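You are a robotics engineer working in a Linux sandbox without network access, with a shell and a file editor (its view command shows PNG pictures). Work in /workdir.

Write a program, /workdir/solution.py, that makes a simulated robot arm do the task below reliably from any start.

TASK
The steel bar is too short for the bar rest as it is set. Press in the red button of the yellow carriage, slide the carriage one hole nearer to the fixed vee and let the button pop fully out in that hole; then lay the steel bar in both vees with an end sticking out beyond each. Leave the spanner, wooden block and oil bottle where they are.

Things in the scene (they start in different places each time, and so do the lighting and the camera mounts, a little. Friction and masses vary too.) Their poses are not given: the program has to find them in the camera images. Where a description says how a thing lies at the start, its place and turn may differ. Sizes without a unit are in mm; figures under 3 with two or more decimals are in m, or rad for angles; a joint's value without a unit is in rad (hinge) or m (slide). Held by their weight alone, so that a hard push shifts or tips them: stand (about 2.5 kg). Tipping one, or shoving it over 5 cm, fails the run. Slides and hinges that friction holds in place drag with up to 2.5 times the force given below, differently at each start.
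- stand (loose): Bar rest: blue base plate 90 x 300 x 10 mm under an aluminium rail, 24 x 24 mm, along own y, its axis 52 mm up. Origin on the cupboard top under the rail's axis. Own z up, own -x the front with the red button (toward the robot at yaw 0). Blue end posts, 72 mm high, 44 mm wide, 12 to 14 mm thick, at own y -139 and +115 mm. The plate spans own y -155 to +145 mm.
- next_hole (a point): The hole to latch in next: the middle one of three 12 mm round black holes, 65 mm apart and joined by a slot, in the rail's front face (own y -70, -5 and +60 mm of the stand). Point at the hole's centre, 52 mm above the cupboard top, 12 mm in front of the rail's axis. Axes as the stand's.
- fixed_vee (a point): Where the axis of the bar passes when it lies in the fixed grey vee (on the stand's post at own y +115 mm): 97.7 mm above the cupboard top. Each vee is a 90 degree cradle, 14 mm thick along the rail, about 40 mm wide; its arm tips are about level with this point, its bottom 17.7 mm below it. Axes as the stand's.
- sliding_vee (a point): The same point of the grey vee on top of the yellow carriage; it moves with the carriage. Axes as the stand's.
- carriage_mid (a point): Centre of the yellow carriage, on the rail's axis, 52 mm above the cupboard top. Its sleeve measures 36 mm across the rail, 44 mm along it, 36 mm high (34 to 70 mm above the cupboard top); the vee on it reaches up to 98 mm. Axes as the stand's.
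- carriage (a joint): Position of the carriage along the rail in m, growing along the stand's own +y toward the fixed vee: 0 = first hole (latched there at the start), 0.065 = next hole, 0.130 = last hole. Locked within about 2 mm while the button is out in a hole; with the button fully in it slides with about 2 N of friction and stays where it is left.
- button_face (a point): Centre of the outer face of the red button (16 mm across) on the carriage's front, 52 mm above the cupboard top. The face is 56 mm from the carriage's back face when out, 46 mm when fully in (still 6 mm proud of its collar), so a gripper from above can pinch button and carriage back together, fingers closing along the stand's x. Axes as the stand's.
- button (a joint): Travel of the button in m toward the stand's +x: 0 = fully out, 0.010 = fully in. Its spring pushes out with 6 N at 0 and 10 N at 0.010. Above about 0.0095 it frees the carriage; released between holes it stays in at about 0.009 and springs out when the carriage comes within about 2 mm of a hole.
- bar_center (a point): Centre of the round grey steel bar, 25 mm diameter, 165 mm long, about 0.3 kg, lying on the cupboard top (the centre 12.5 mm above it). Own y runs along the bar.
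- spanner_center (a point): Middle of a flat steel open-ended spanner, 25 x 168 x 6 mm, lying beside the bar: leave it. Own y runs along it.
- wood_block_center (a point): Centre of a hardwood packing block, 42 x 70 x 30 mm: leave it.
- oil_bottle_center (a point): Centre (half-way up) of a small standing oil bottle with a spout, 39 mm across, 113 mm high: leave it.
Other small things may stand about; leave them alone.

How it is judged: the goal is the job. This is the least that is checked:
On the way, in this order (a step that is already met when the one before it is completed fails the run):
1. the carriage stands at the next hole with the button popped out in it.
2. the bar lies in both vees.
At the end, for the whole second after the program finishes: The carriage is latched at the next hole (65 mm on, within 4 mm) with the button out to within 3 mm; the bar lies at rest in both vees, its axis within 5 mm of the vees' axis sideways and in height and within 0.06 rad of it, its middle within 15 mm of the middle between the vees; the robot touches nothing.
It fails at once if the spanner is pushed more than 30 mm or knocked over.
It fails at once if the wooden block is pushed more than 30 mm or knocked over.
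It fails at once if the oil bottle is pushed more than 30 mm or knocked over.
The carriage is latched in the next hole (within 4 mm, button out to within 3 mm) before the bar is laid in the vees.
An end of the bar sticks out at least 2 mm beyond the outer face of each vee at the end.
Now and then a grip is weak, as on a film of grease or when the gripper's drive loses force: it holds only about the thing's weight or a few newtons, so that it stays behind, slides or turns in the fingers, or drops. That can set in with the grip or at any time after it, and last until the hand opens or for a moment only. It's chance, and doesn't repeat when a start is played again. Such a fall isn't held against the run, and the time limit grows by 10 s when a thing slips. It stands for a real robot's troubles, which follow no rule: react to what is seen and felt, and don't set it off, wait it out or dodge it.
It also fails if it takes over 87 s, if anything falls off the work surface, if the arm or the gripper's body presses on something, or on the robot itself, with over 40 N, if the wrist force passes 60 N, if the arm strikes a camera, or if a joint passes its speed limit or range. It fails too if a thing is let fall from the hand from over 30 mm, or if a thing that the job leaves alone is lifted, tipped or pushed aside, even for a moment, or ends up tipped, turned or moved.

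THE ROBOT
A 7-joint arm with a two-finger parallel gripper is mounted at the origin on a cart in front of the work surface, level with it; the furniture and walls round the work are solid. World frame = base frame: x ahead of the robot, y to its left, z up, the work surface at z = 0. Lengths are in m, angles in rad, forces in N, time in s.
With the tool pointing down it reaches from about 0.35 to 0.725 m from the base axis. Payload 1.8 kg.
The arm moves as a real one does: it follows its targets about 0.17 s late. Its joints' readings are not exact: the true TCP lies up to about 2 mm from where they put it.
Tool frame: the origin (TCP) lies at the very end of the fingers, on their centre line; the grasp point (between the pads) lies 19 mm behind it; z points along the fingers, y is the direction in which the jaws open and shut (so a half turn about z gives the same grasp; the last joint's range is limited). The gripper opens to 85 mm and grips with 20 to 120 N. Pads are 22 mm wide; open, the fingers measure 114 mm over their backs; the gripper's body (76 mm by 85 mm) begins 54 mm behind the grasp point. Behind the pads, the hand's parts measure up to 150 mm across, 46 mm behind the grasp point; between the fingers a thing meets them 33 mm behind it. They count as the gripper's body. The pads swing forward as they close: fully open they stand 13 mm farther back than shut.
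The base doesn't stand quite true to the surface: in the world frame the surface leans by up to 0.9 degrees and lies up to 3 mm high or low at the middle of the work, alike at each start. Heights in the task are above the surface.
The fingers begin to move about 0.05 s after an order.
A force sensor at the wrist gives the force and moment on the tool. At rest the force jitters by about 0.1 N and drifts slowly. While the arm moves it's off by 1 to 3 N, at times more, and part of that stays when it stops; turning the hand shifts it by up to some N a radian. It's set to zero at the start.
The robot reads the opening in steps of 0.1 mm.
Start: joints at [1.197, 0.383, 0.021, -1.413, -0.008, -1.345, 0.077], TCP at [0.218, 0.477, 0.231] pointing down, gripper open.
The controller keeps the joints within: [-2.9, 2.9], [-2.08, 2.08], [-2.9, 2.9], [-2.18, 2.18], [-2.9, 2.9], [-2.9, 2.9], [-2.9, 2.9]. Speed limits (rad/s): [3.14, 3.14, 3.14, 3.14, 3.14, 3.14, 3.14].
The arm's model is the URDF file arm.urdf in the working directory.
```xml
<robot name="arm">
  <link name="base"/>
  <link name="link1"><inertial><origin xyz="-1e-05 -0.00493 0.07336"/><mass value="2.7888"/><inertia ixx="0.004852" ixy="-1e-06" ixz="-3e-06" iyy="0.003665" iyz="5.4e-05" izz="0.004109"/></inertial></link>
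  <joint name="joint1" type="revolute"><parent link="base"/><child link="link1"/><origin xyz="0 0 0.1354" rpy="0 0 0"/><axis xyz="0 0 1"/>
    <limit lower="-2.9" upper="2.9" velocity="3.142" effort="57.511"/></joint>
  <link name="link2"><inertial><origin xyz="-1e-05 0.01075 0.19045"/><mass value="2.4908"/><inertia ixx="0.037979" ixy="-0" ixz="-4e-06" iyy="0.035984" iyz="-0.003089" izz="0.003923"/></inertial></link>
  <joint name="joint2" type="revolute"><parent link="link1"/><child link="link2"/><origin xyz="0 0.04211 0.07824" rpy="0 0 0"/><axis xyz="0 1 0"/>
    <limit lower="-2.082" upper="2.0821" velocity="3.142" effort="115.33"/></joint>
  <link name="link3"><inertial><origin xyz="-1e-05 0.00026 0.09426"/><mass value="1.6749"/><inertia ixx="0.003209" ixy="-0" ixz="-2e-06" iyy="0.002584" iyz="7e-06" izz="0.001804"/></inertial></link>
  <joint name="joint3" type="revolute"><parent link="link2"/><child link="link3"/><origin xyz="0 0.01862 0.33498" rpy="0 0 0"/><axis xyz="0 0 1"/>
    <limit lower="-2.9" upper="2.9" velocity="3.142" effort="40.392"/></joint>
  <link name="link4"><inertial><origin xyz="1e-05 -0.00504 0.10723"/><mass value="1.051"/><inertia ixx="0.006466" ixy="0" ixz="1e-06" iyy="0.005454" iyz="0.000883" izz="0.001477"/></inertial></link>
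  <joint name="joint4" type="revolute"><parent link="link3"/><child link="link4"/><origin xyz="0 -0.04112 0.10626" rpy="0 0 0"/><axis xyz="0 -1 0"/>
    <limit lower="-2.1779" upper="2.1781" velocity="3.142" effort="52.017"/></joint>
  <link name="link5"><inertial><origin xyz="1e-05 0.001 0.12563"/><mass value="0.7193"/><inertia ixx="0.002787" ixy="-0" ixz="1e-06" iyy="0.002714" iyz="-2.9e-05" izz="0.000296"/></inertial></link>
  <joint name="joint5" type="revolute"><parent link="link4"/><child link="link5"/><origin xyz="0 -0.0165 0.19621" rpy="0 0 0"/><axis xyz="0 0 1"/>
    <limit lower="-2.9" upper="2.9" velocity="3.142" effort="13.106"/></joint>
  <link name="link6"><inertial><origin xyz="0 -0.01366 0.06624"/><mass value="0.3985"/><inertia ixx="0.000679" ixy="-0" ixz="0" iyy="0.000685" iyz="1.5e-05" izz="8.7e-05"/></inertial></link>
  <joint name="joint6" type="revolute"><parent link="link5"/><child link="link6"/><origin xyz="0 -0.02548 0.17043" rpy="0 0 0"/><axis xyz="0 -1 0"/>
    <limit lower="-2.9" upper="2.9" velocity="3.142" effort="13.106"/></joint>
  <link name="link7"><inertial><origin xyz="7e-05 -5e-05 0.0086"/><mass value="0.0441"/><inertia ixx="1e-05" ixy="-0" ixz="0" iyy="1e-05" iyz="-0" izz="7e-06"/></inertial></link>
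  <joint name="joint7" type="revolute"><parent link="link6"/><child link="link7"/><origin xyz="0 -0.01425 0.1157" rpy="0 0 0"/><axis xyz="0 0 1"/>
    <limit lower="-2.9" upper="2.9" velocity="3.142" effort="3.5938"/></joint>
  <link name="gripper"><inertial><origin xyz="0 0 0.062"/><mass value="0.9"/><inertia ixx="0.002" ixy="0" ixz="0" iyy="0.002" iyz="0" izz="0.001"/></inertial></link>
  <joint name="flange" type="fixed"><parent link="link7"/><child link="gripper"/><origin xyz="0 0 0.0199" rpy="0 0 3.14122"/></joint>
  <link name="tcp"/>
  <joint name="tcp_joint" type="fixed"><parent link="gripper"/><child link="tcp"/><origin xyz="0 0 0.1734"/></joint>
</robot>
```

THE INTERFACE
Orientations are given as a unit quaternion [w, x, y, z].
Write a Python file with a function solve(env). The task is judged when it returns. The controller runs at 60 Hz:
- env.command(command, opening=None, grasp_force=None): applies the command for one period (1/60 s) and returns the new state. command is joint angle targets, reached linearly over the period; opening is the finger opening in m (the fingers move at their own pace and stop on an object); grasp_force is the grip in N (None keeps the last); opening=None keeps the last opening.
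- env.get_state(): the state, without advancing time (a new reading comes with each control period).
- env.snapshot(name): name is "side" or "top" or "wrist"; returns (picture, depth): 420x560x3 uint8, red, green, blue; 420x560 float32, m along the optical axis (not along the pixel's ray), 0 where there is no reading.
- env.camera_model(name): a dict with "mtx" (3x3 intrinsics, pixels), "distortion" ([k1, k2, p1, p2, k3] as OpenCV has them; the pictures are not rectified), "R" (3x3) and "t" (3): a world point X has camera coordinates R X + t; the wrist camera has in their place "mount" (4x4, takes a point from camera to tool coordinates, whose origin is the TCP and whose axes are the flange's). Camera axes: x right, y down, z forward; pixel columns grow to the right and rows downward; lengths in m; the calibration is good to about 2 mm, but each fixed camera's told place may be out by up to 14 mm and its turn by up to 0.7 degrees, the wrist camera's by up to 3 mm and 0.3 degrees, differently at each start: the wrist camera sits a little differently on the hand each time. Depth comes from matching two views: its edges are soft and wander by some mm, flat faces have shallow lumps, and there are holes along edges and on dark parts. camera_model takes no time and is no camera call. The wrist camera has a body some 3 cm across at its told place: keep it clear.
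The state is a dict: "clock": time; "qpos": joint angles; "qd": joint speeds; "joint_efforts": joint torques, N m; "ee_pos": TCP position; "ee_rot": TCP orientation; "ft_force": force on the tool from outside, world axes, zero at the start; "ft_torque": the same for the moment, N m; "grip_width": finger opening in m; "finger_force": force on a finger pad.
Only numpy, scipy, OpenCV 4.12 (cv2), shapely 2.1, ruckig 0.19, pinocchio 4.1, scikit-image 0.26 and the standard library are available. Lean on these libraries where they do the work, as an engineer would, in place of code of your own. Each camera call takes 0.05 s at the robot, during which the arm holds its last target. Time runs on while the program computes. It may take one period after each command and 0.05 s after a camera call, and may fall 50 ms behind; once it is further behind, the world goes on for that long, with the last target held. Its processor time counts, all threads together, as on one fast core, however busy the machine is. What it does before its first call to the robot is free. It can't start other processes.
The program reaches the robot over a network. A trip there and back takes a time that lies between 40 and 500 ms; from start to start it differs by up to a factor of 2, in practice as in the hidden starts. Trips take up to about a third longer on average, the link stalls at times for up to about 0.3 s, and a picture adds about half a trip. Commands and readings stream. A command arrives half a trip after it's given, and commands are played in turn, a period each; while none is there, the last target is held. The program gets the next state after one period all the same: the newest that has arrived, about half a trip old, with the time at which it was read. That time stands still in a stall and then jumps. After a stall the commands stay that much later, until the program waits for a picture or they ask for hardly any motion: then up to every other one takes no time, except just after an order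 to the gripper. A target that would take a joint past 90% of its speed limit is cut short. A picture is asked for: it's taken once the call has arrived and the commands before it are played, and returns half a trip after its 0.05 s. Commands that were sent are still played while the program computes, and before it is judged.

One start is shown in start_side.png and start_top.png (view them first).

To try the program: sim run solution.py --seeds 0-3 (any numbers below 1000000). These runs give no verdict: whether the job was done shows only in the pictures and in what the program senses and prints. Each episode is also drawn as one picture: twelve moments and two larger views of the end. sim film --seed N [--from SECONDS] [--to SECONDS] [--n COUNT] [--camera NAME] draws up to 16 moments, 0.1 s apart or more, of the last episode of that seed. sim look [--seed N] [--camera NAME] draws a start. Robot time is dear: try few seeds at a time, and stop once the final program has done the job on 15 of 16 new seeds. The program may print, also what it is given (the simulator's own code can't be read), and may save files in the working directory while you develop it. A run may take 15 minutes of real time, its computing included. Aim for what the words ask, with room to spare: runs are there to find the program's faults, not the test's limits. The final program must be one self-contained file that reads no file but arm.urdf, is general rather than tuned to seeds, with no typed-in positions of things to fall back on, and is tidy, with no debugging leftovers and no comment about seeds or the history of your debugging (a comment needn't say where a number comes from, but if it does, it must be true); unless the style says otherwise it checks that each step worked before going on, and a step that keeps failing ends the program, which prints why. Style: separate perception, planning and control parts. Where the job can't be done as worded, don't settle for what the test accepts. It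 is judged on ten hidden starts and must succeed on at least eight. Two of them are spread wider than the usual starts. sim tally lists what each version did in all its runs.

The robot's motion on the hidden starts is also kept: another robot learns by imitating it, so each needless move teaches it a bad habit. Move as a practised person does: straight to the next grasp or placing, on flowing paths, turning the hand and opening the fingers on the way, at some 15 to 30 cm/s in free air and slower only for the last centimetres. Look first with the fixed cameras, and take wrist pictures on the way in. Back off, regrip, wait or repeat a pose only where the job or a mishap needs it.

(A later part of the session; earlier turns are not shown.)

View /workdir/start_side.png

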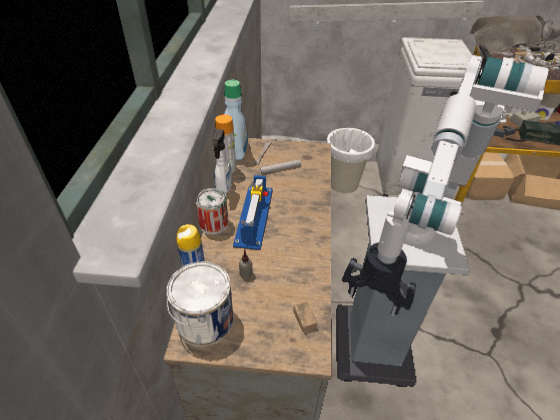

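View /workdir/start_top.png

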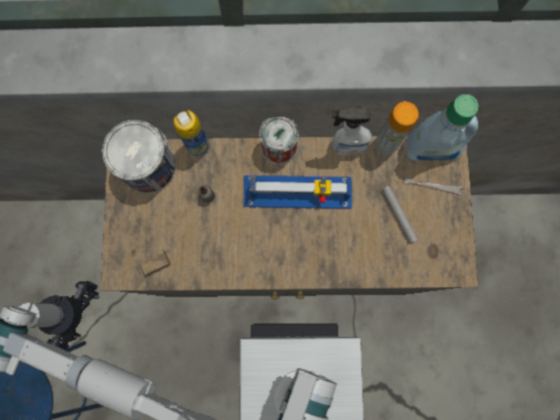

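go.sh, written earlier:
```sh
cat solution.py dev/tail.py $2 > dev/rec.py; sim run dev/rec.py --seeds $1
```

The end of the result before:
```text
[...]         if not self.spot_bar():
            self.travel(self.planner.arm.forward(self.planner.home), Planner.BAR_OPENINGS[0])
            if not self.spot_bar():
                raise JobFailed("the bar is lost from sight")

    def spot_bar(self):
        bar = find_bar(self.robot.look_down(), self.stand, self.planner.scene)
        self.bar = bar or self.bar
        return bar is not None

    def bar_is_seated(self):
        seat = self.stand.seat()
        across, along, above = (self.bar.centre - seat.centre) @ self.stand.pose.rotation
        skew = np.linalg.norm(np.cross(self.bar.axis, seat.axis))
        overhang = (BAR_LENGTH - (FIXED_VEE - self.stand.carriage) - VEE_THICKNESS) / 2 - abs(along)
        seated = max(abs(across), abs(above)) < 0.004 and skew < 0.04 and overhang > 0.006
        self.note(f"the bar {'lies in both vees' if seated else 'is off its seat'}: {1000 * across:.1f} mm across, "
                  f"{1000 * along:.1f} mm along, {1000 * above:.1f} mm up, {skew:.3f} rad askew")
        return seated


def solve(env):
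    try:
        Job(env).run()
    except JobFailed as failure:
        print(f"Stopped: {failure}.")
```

```bash
cd /workdir; PYTHONPATH=dev python3 - <<'E'
from ed import Ed
with Ed() as rep:
    rep("        return not self.bar_gripped()","        return self.robot.width < BAR_RADIUS")
    rep('''    dark = brightness[facing][strip] < np.median(brightness[face]) + 25
    order = np.argsort(hits[strip, 2])
    dz = hits[strip, 2][order][np.cumsum(np.where(dark[order], 1, -1)).argmax()] - tip
''','''    order = np.argsort(hits[strip, 2])
    places, shades = hits[strip, 2][order] - tip, brightness[facing][strip][order]
    pad, beyond = np.median(shades[places < -0.006]), np.median(shades[places > 0.006])
    dark = shades < pad + min(25, (beyond - pad) / 2)
    dz = places[np.cumsum(np.where(dark, 1, -1)).argmax()] if beyond > pad + 12 else 0.0
''')
E
cat > dev/stress.py <<'E'
from lib import *
class Env:
    def __init__(s,d):s.d=d
    def camera_model(s,n):return s.d['models'][n]
    def get_state(s):return s.d['s0']
    def snapshot(s,n):return s.d['pics'][0][1]
fs=sorted(glob.glob('data/run_*'))
for f in fs[1:]:
    d=load(f);n,(im,dep),s,k,_=d['pics'][1];m=pin.SE3(d['models']['wrist']['mount'])
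    dz=(mount_correction(im,dep,d['rays']['wrist'],m,s['grip_width'])+m.translation-d['mount'][:3,3])
    weak=[round(l[2]['clock'],2) for a,l in zip(d['log'],d['log'][25:]) if a[1]==0 and l[1]==0 and a[2]['finger_force']>30 and l[2]['finger_force']<25]
    if abs(dz).max()>2e-4 or weak:print(f[-10:-4],dz,weak[:1])
d=load(fs[8]);j=Job(Env(d));j.survey();v,h,g,im=wview(d,1);j.register(measure_stand(v,g));p=j.planner;r=j.robot
p.scene=p.scene[(p.scene[:,0]>.6)|((p.scene[:,1]>.33)&(p.scene[:,0]>.53))];rng=np.random.default_rng(0);N=bad=odd=0;home=r.q.copy()
def run(path,speed=.29,creep=0):
    t=r._joint_track(path,speed,creep);r.q=t[-1];assert abs(np.diff(t,axis=0)).max()*60<2.6,'jump';return path.samples[:,2].max()
while N<300:
    a=rng.uniform(-.6,.6);st=Stand(frame([rng.uniform(.39,.58),rng.uniform(-.05,.27),0],[-np.sin(a),np.cos(a),0],UP))
    a=rng.uniform(0,np.pi);bar=Bar(np.array([rng.uniform(.33,.58),rng.uniform(-.48,-.04),.0125]),np.array([np.cos(a),np.sin(a),0]))
    L=to_local(st.pose,bar.centre+np.linspace(-.083,.083,9)[:,None]*bar.axis);pl=((-.045,-.155,0),(.045,.145,.1))
    if box_distance(L,pl).min()<.03 or bar.distance(p.scene).min()<.02 or box_distance(to_local(st.pose,p.scene),pl).min()<.012 or not .35<np.hypot(*bar.centre[:2])<.73:continue
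    N+=1;r.q=home.copy();step='look'
    try:
        run(p.route(r.pose,p.carriage_look(st,r.pose),.068,st));step='pinch'
        s,pi=p.pinch(st,r.pose);run(p.descent(r.pose,pi,.052,s),.2,.015);c=p.clearance(s,.068,p.scene);run(Path([r.pose,shifted(pi,.065*st.axis(1))]));st.carriage=NEXT_HOLE;step='grasp'
        g,o=p.bar_grasp(bar,j.table,st,r.pose);step='tobar';z1=run(p.route(r.pose,p.bar_look(bar,g),.068,st,lifts=(.0086,.12)));step='down'
        g,o=p.bar_grasp(bar,j.table,st,r.pose);tu=Path.turn(r.pose,g);run(p.descent(r.pose,g,.045),.22,.012);held=bar.moved(g.inverse());step='carry'
        hv=p.hover([shifted(x,.045*UP) for x in p.placings(st,held,g)],.023,held);z2=run(p.route(r.pose,hv,.023,st,held,(.12,)));step='place'
        run(p.descent(r.pose,p.placings(st,held,r.pose)[0],.02),.15,.012);step='rise';ab=shifted(r.pose,.078*UP);run(Path([r.pose,ab,p.hover([ab],.052)]))
        if c<.002 or z1>.17 or z2>.17 or tu>.3:odd+=1;print('odd',st.pose.translation.round(2),bar.centre.round(2),bar.axis.round(1),round(c,3),round(z1,2),round(z2,2),round(tu,1))
    except (JobFailed,AssertionError) as e:bad+=1;print(step,e,st.pose.translation.round(2),bar.centre.round(2),bar.axis.round(1))
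print(N,bad,odd)
E
python3 dev/stress.py
```

```text
910140 [0.         0.         0.00026939] []
197321 [0. 0. 0.] [6.32]
577268 [0. 0. 0.] [16.12]
762019 [0. 0. 0.] [15.84]
936989 [0. 0. 0.] [13.06]
202377 [0. 0. 0.] [13.93]
150839 [0. 0. 0.] [12.62]
563572 [0. 0. 0.] [12.44]
597730 [0. 0. 0.] [13.78]
676481 [0. 0. 0.] [12.54]
992004 [0. 0. 0.] [12.97]
551083 [0. 0. 0.] [14.18]
odd [0.53 0.12 0.  ] [ 0.53 -0.48  0.01] [-1.   0.2  0. ] 0.032 0.24 0.21 0.0
pinch a path leaves the arm's reach [0.39 0.09 0.  ] [ 0.48 -0.34  0.01] [-0.7  0.7  0. ]
odd [0.4  0.12 0.  ] [ 0.49 -0.35  0.01] [0.7 0.7 0. ] -inf 0.16 0.14 0.0
odd [0.4  0.12 0.  ] [ 0.42 -0.37  0.01] [0.8 0.7 0. ] -inf 0.16 0.14 0.0
odd [0.4  0.03 0.  ] [ 0.46 -0.35  0.01] [0.2 1.  0. ] -inf 0.16 0.14 0.0
300 1 4
```

```bash
cd /workdir; sim run solution.py --seeds 100-107
```

```text
seed 100: ran (17.31 s, 0.4 s of it while the program computed)
  peaks (forces smoothed over 0.04 s; joint_speed as a share of its limit): {'wrist_N': 16.49, 'joint_speed': 0.4}
  printed:
      3.4 s  carriage 0.1 mm along, button 0.6 mm in
      6.9 s  the button sprang out in the next hole
     15.9 s  the bar lies in both vees: -0.1 mm across, 0.6 mm along, -0.3 mm up, 0.000 rad askew
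seed 101: ran (18.89 s, 0.41 s of it while the program computed)
  peaks (forces smoothed over 0.04 s; joint_speed as a share of its limit): {'wrist_N': 16.91, 'joint_speed': 0.29}
  printed:
      3.2 s  carriage -0.9 mm along, button 0.5 mm in
      7.6 s  the button sprang out in the next hole
     17.5 s  the bar lies in both vees: -0.1 mm across, 0.6 mm along, -0.1 mm up, 0.002 rad askew
seed 102: ran (18.65 s, 0.37 s of it while the program computed)
  peaks (forces smoothed over 0.04 s; joint_speed as a share of its limit): {'wrist_N': 16.53, 'joint_speed': 0.27}
  printed:
      3.2 s  carriage 0.7 mm along, button -0.0 mm in
      7.3 s  the button sprang out in the next hole
     17.2 s  the bar lies in both vees: 0.0 mm across, 0.4 mm along, 0.3 mm up, 0.002 rad askew
seed 103: ran (18.82 s, 0.28 s of it while the program computed)
  peaks (forces smoothed over 0.04 s; joint_speed as a share of its limit): {'wrist_N': 23.19, 'joint_speed': 0.31}
  printed:
      3.0 s  carriage -1.9 mm along, button 1.0 mm in
      7.3 s  the button sprang out in the next hole
     17.4 s  the bar lies in both vees: -0.1 mm across, -0.3 mm along, -0.1 mm up, 0.003 rad askew
seed 104: ran (17.46 s, 0.23 s of it while the program computed)
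  peaks (forces smoothed over 0.04 s; joint_speed as a share of its limit): {'wrist_N': 16.85, 'joint_speed': 0.42}
  printed:
      3.1 s  carriage 0.1 mm along, button 0.9 mm in
      6.6 s  the button sprang out in the next hole
     16.1 s  the bar lies in both vees: 0.3 mm across, -1.1 mm along, -0.4 mm up, 0.002 rad askew
seed 105: ran (18.6 s, 0.29 s of it while the program computed)
  peaks (forces smoothed over 0.04 s; joint_speed as a share of its limit): {'wrist_N': 15.84, 'joint_speed': 0.28}
  printed:
      3.2 s  carriage -0.2 mm along, button 0.1 mm in
      7.1 s  the button sprang out in the next hole
     17.2 s  the bar lies in both vees: -0.2 mm across, -0.1 mm along, -0.3 mm up, 0.002 rad askew
seed 106: ran (18.17 s, 0.47 s of it while the program computed)
  peaks (forces smoothed over 0.04 s; joint_speed as a share of its limit): {'wrist_N': 17.33, 'joint_speed': 0.28}
  printed:
      3.4 s  carriage -0.2 mm along, button 0.4 mm in
      8.0 s  the button sprang out in the next hole
     16.8 s  the bar lies in both vees: -0.1 mm across, 0.4 mm along, 0.0 mm up, 0.002 rad askew
seed 107: ran (19.26 s, 0.31 s of it while the program computed)
  peaks (forces smoothed over 0.04 s; joint_speed as a share of its limit): {'wrist_N': 16.62, 'joint_speed': 0.38}
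  printed:
      3.6 s  carriage -0.9 mm along, button 1.1 mm in
      8.4 s  the button sprang out in the next hole
     17.8 s  the bar lies in both vees: 0.0 mm across, 1.4 mm along, -0.7 mm up, 0.002 rad askew
seed 100 drawn, picture: /workdir/pics/film_54_100.png
seed 101 drawn, picture: /workdir/pics/film_54_101.png
seed 102 drawn, picture: /workdir/pics/film_54_102.png
seed 103 drawn, picture: /workdir/pics/film_54_103.png
seed 104 drawn, picture: /workdir/pics/film_54_104.png
seed 105 drawn, picture: /workdir/pics/film_54_105.png
seed 106 drawn, picture: /workdir/pics/film_54_106.png
seed 107 drawn, picture: /workdir/pics/film_54_107.png
8 run
```

```bash
cd /workdir; python3 - <<'E'
import cv2,numpy as np
a=[cv2.imread('pics/film_54_%d.png'%s)[675:] for s in range(100,108)]
a=[np.hstack([x[40:420,200:480],x[60:440,700:1140]]) for x in a]
cv2.imwrite('pics/m.png',np.vstack([np.hstack(a[i:i+2]) for i in range(0,8,2)]))
E
sim film --seed 103 --from 3.2 --to 9 --n 16 --camera side
```

View /workdir/pics/m.png

```text
picture: /workdir/pics/part_2_103.png
```

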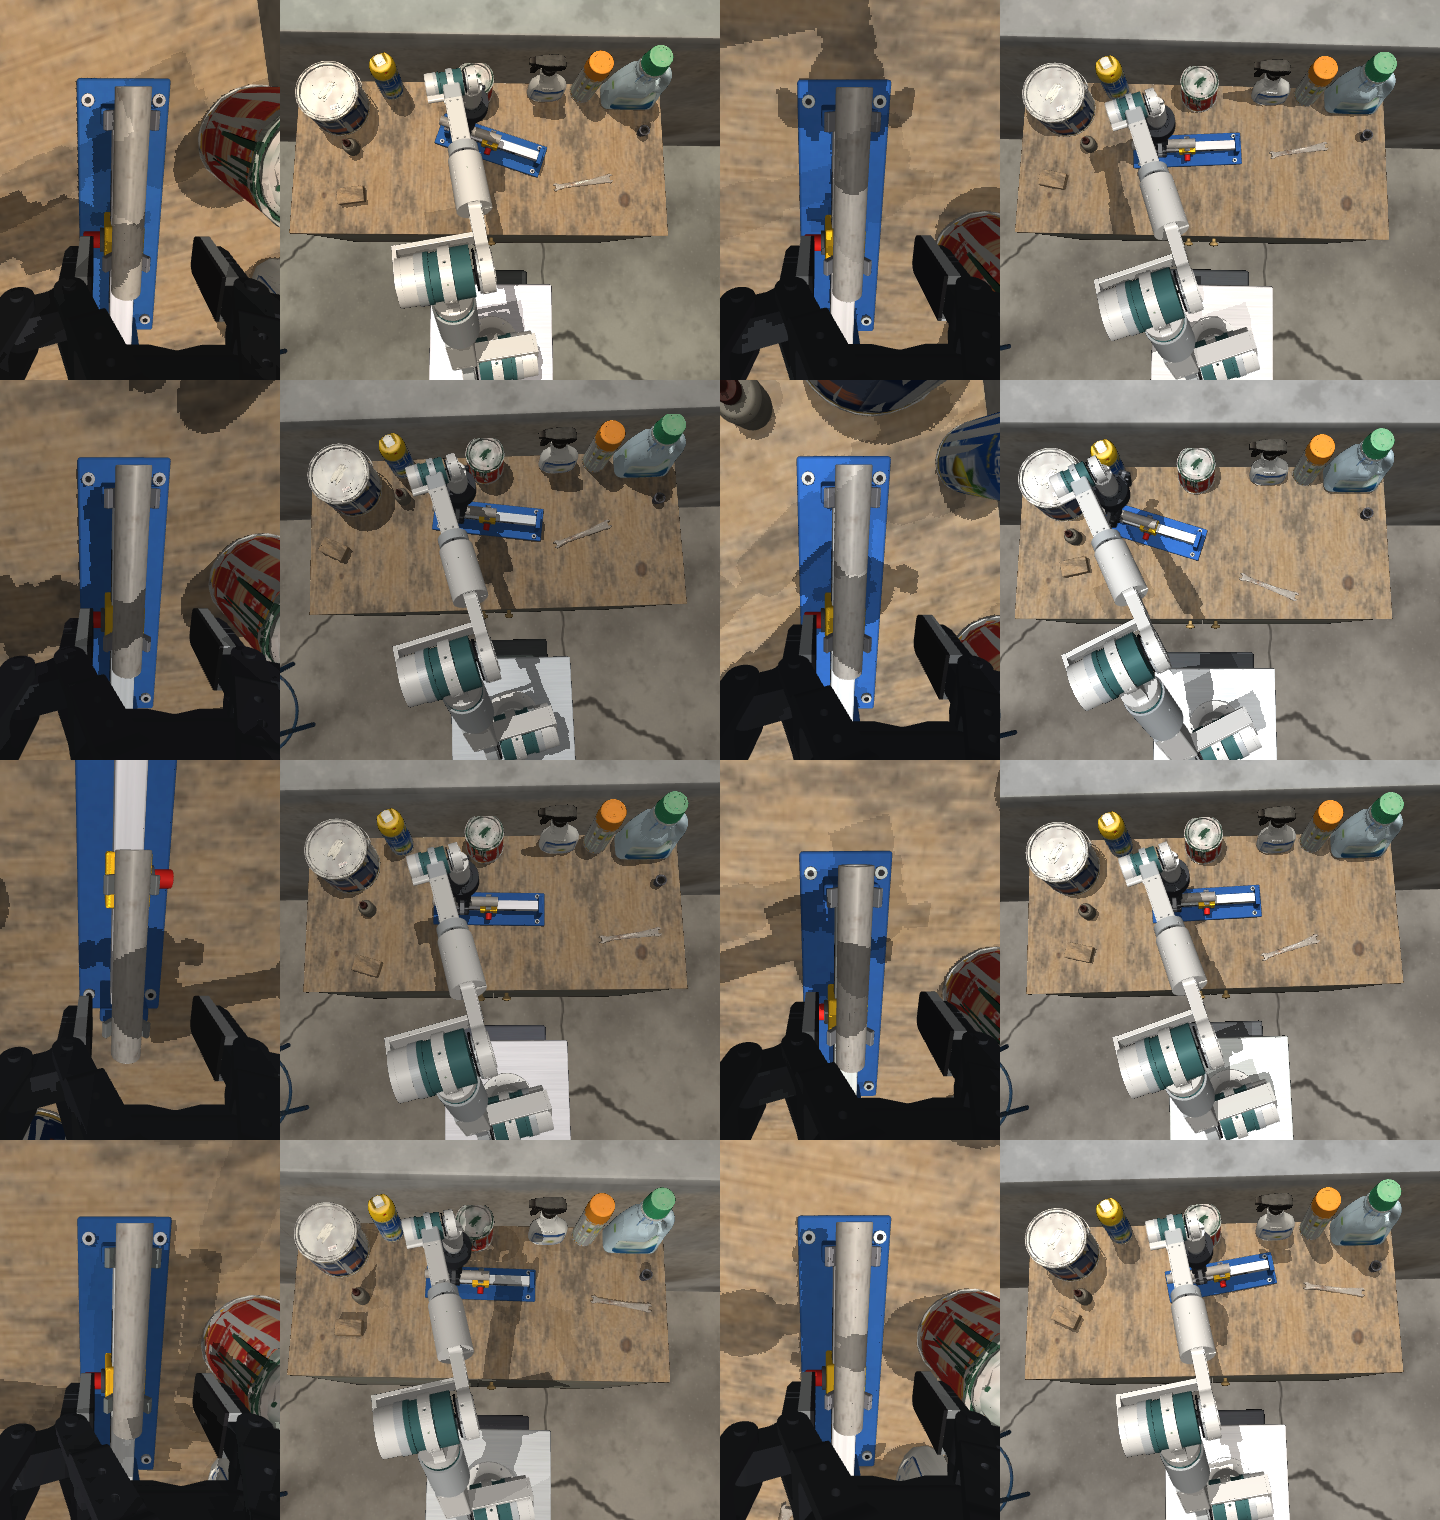

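```bash
cd /workdir; mk(){ (cat dev/fault.py; echo "MODES=$1") > dev/f.py; }
mk "['mid']"; sh dev/go.sh 11 dev/f.py; mk "['near']"; sh dev/go.sh 15 dev/f.py;  mk "['slide','lift']"; sh dev/go.sh 17 dev/f.py
```

```text
seed 11: ran (25.73 s, 0.34 s of it while the program computed)
  peaks (forces smoothed over 0.04 s; joint_speed as a share of its limit): {'wrist_N': 24.45, 'joint_speed': 0.23}
  printed:
      2.8 s  carriage -1.2 mm along, button 0.8 mm in
      7.7 s  the button sprang out in the next hole
    FAULT mid 12.6833
     13.6 s  the bar slipped out of the fingers
     17.1 s  the bar is off its seat: 216.3 mm across, -293.3 mm along, -84.0 mm up, 0.376 rad askew
     24.3 s  the bar lies in both vees: -0.1 mm across, -1.3 mm along, -0.4 mm up, 0.001 rad askew
    data/run_1799221281189639358.pkl
seed 11 drawn, picture: /workdir/pics/film_55_11.png
1 run
seed 15: ran (17.99 s, 0.37 s of it while the program computed)
  peaks (forces smoothed over 0.04 s; joint_speed as a share of its limit): {'wrist_N': 19.67, 'joint_speed': 0.24}
  printed:
      3.1 s  carriage -1.0 mm along, button 0.6 mm in
      7.9 s  the button sprang out in the next hole
    FAULT near 14.1333
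     15.2 s  the bar slipped out of the fingers
     16.4 s  the bar is off its seat: 164.9 mm across, -14.8 mm along, -84.8 mm up, 0.379 rad askew
    Stopped there is no room or reach for a grip on the bar
    data/run_1799221305102748539.pkl
seed 15 drawn, picture: /workdir/pics/film_56_15.png
1 run
seed 17: ran (27.84 s, 0.23 s of it while the program computed)
  peaks (forces smoothed over 0.04 s; joint_speed as a share of its limit): {'wrist_N': 18.03, 'joint_speed': 0.48}
  printed:
      3.3 s  carriage -0.1 mm along, button 0.1 mm in
    FAULT slide 5.8583
      6.2 s  the grip on the carriage slipped
      7.9 s  carriage 44.1 mm along, button 8.7 mm in
     11.7 s  the button sprang out in the next hole
    FAULT lift 15.8417
     16.9 s  the bar slipped out of the fingers
     19.3 s  the bar is off its seat: -40.7 mm across, -362.4 mm along, -83.0 mm up, 0.267 rad askew
     26.4 s  the bar lies in both vees: -0.0 mm across, -0.2 mm along, 0.4 mm up, 0.003 rad askew
    data/run_1799221344578659729.pkl
seed 17 drawn, picture: /workdir/pics/film_57_17.png
1 run
```

```bash
cd /workdir; sim run solution.py --seeds 108-115 | tee dev/out.txt; python3 - <<'E'
import cv2,numpy as np,re
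a=[cv2.imread(p)[675:] for p in re.findall(r'picture: (\S+)',open('dev/out.txt').read())]
a=[np.hstack([x[40:420,200:480],x[60:440,700:1140]]) for x in a]
cv2.imwrite('pics/m.png',np.vstack([np.hstack(a[i:i+2]) for i in range(0,8,2)]))
E
```

View /workdir/pics/m.png

```text
seed 108: ran (17.87 s, 0.33 s of it while the program computed)
  peaks (forces smoothed over 0.04 s; joint_speed as a share of its limit): {'wrist_N': 17.35, 'joint_speed': 0.37}
  printed:
      3.0 s  carriage -1.4 mm along, button 0.9 mm in
      7.4 s  the button sprang out in the next hole
     16.5 s  the bar lies in both vees: -0.2 mm across, 1.2 mm along, -0.7 mm up, 0.002 rad askew
seed 109: ran (19.67 s, 0.3 s of it while the program computed)
  peaks (forces smoothed over 0.04 s; joint_speed as a share of its limit): {'wrist_N': 17.1, 'joint_speed': 0.39}
  printed:
      3.2 s  carriage -0.2 mm along, button 0.3 mm in
      7.8 s  the button sprang out in the next hole
     18.2 s  the bar lies in both vees: -0.0 mm across, -1.3 mm along, -0.2 mm up, 0.001 rad askew
seed 110: ran (18.68 s, 0.34 s of it while the program computed)
  peaks (forces smoothed over 0.04 s; joint_speed as a share of its limit): {'wrist_N': 17.15, 'joint_speed': 0.37}
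  printed:
      3.0 s  carriage 0.2 mm along, button 0.5 mm in
      7.2 s  the button sprang out in the next hole
     17.3 s  the bar lies in both vees: 0.1 mm across, -1.6 mm along, -0.4 mm up, 0.002 rad askew
seed 111: ran (19.84 s, 0.39 s of it while the program computed)
  peaks (forces smoothed over 0.04 s; joint_speed as a share of its limit): {'wrist_N': 16.01, 'joint_speed': 0.38}
  printed:
      3.6 s  carriage -0.2 mm along, button 0.7 mm in
      8.1 s  the button sprang out in the next hole
     18.4 s  the bar lies in both vees: 0.2 mm across, -0.6 mm along, -0.1 mm up, 0.003 rad askew
seed 112: ran (18.67 s, 0.38 s of it while the program computed)
  peaks (forces smoothed over 0.04 s; joint_speed as a share of its limit): {'wrist_N': 16.47, 'joint_speed': 0.43}
  printed:
      3.1 s  carriage 0.1 mm along, button 1.0 mm in
      7.2 s  the button sprang out in the next hole
     17.3 s  the bar lies in both vees: -0.0 mm across, -0.6 mm along, -0.3 mm up, 0.002 rad askew
seed 113: ran (18.4 s, 0.22 s of it while the program computed)
  peaks (forces smoothed over 0.04 s; joint_speed as a share of its limit): {'wrist_N': 16.21, 'joint_speed': 0.31}
  printed:
      3.5 s  carriage -0.7 mm along, button -0.1 mm in
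      7.8 s  the button sprang out in the next hole
     17.0 s  the bar lies in both vees: -0.2 mm across, 0.0 mm along, 0.2 mm up, 0.000 rad askew
seed 114: ran (17.91 s, 0.3 s of it while the program computed)
  peaks (forces smoothed over 0.04 s; joint_speed as a share of its limit): {'wrist_N': 16.78, 'joint_speed': 0.32}
  printed:
      3.3 s  carriage -0.4 mm along, button 0.8 mm in
      7.1 s  the button sprang out in the next hole
     16.6 s  the bar lies in both vees: -0.1 mm across, 0.5 mm along, -0.5 mm up, 0.001 rad askew
seed 115: ran (19.8 s, 0.3 s of it while the program computed)
  peaks (forces smoothed over 0.04 s; joint_speed as a share of its limit): {'wrist_N': 18.63, 'joint_speed': 0.32}
  printed:
      3.3 s  carriage -1.2 mm along, button 1.0 mm in
      8.2 s  the button sprang out in the next hole
     18.5 s  the bar lies in both vees: -0.0 mm across, 0.3 mm along, -0.6 mm up, 0.001 rad askew
seed 108 drawn, picture: /workdir/pics/film_65_108.png
seed 109 drawn, picture: /workdir/pics/film_65_109.png
seed 110 drawn, picture: /workdir/pics/film_65_110.png
seed 111 drawn, picture: /workdir/pics/film_65_111.png
seed 112 drawn, picture: /workdir/pics/film_65_112.png
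seed 113 drawn, picture: /workdir/pics/film_65_113.png
seed 114 drawn, picture: /workdir/pics/film_65_114.png
seed 115 drawn, picture: /workdir/pics/film_65_115.png
8 run
```

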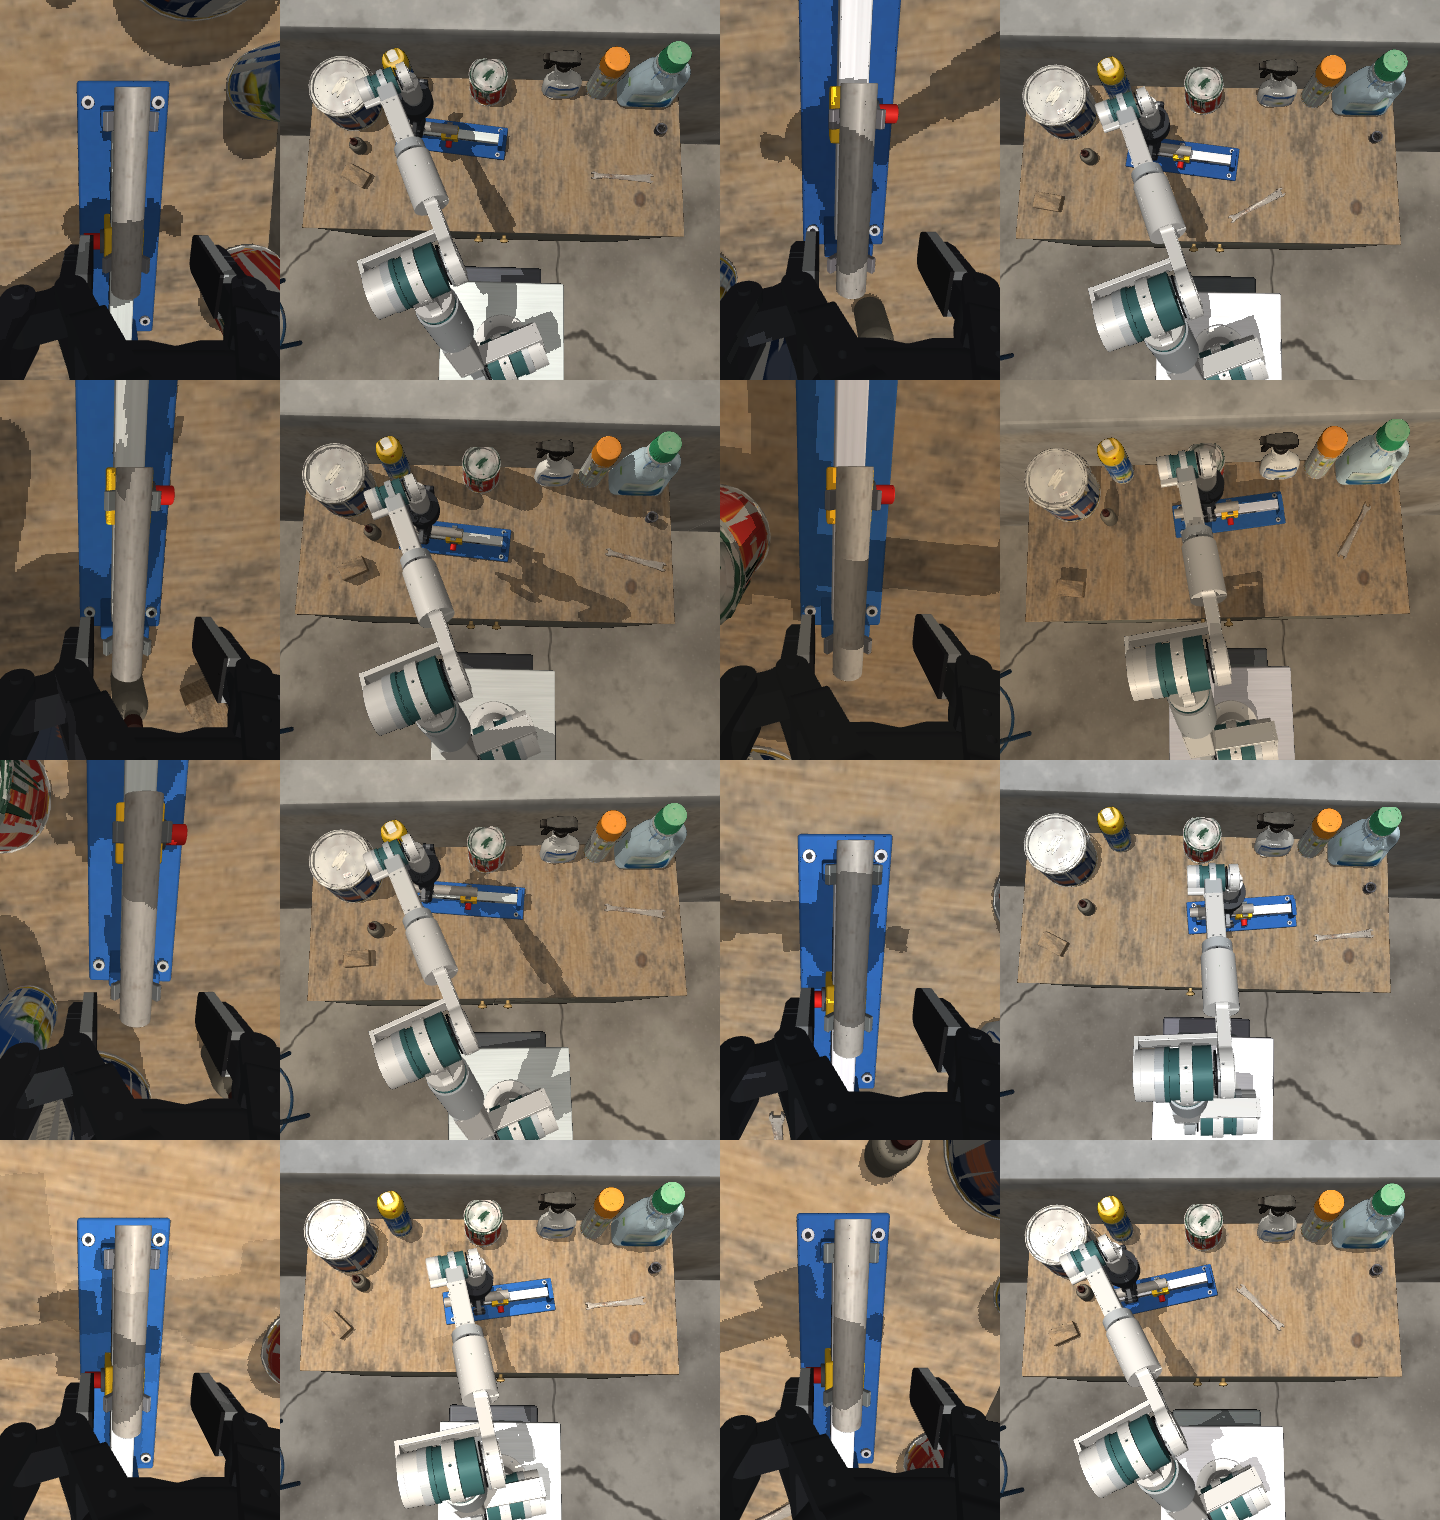

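```bash
cd /workdir; sim tally | tail -12; grep -n -i -E "seed|debug|pickle|open\(|TODO" solution.py; python3 - <<'E'
import ast,re
s=open('solution.py').read();t=ast.parse(s)
names={n.name for n in ast.walk(t) if isinstance(n,(ast.FunctionDef,ast.ClassDef))}|{n.id for n in ast.walk(t) if isinstance(n,ast.Name) and n.id.isupper()}
print('unused:',[n for n in names if len(re.findall(r'\b'+n+r'\b',s))<2])
E
```

```text
version 9, dev/rec.py: 1 runs, on seeds 10; peak wrist force 17 N, highest fall 0 mm, largest shift of a thing to be left alone 0 mm
version 10, dev/rec.py: 2 runs, on seeds 11-12; peak wrist force 26 N, highest fall 40 mm, largest shift of a thing to be left alone 0 mm
version 11, dev/rec.py: 1 runs, on seeds 13; peak wrist force 16 N, highest fall 22 mm, largest shift of a thing to be left alone 0 mm
version 12, dev/rec.py: 1 runs, on seeds 14; peak wrist force 16 N, highest fall 0 mm, largest shift of a thing to be left alone 0 mm
version 13, dev/rec.py: 2 runs, on seeds 11-12; peak wrist force 24 N, highest fall 91 mm, largest shift of a thing to be left alone 2 mm
version 14, dev/rec.py: 3 runs, on seeds 14-16; peak wrist force 23 N, highest fall 668 mm, largest shift of a thing to be left alone 0 mm
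version 15, dev/rec.py: 1 runs, on seeds 11; peak wrist force 25 N, highest fall 37 mm, largest shift of a thing to be left alone 0 mm
version 16, dev/rec.py: 2 runs, on seeds 14-15; peak wrist force 23 N, highest fall 678 mm, largest shift of a thing to be left alone 0 mm
version 17, solution.py as it stands: 16 runs, on seeds 100-115; peak wrist force 23 N, highest fall 0 mm, largest shift of a thing to be left alone 0 mm
version 18, dev/rec.py: 1 runs, on seeds 11; peak wrist force 24 N, highest fall 35 mm, largest shift of a thing to be left alone 0 mm
version 19, dev/rec.py: 1 runs, on seeds 15; peak wrist force 20 N, highest fall 47 mm, largest shift of a thing to be left alone 0 mm
version 20, dev/rec.py: 1 runs, on seeds 17; peak wrist force 18 N, highest fall 0 mm, largest shift of a thing to be left alone 0 mm
467:    def inverse(self, pose, seed):
469:        q = seed.copy()
768:    def _joints(self, pose, seed):
769:        q = self.arm.inverse(pose, seed)
unused: []
```

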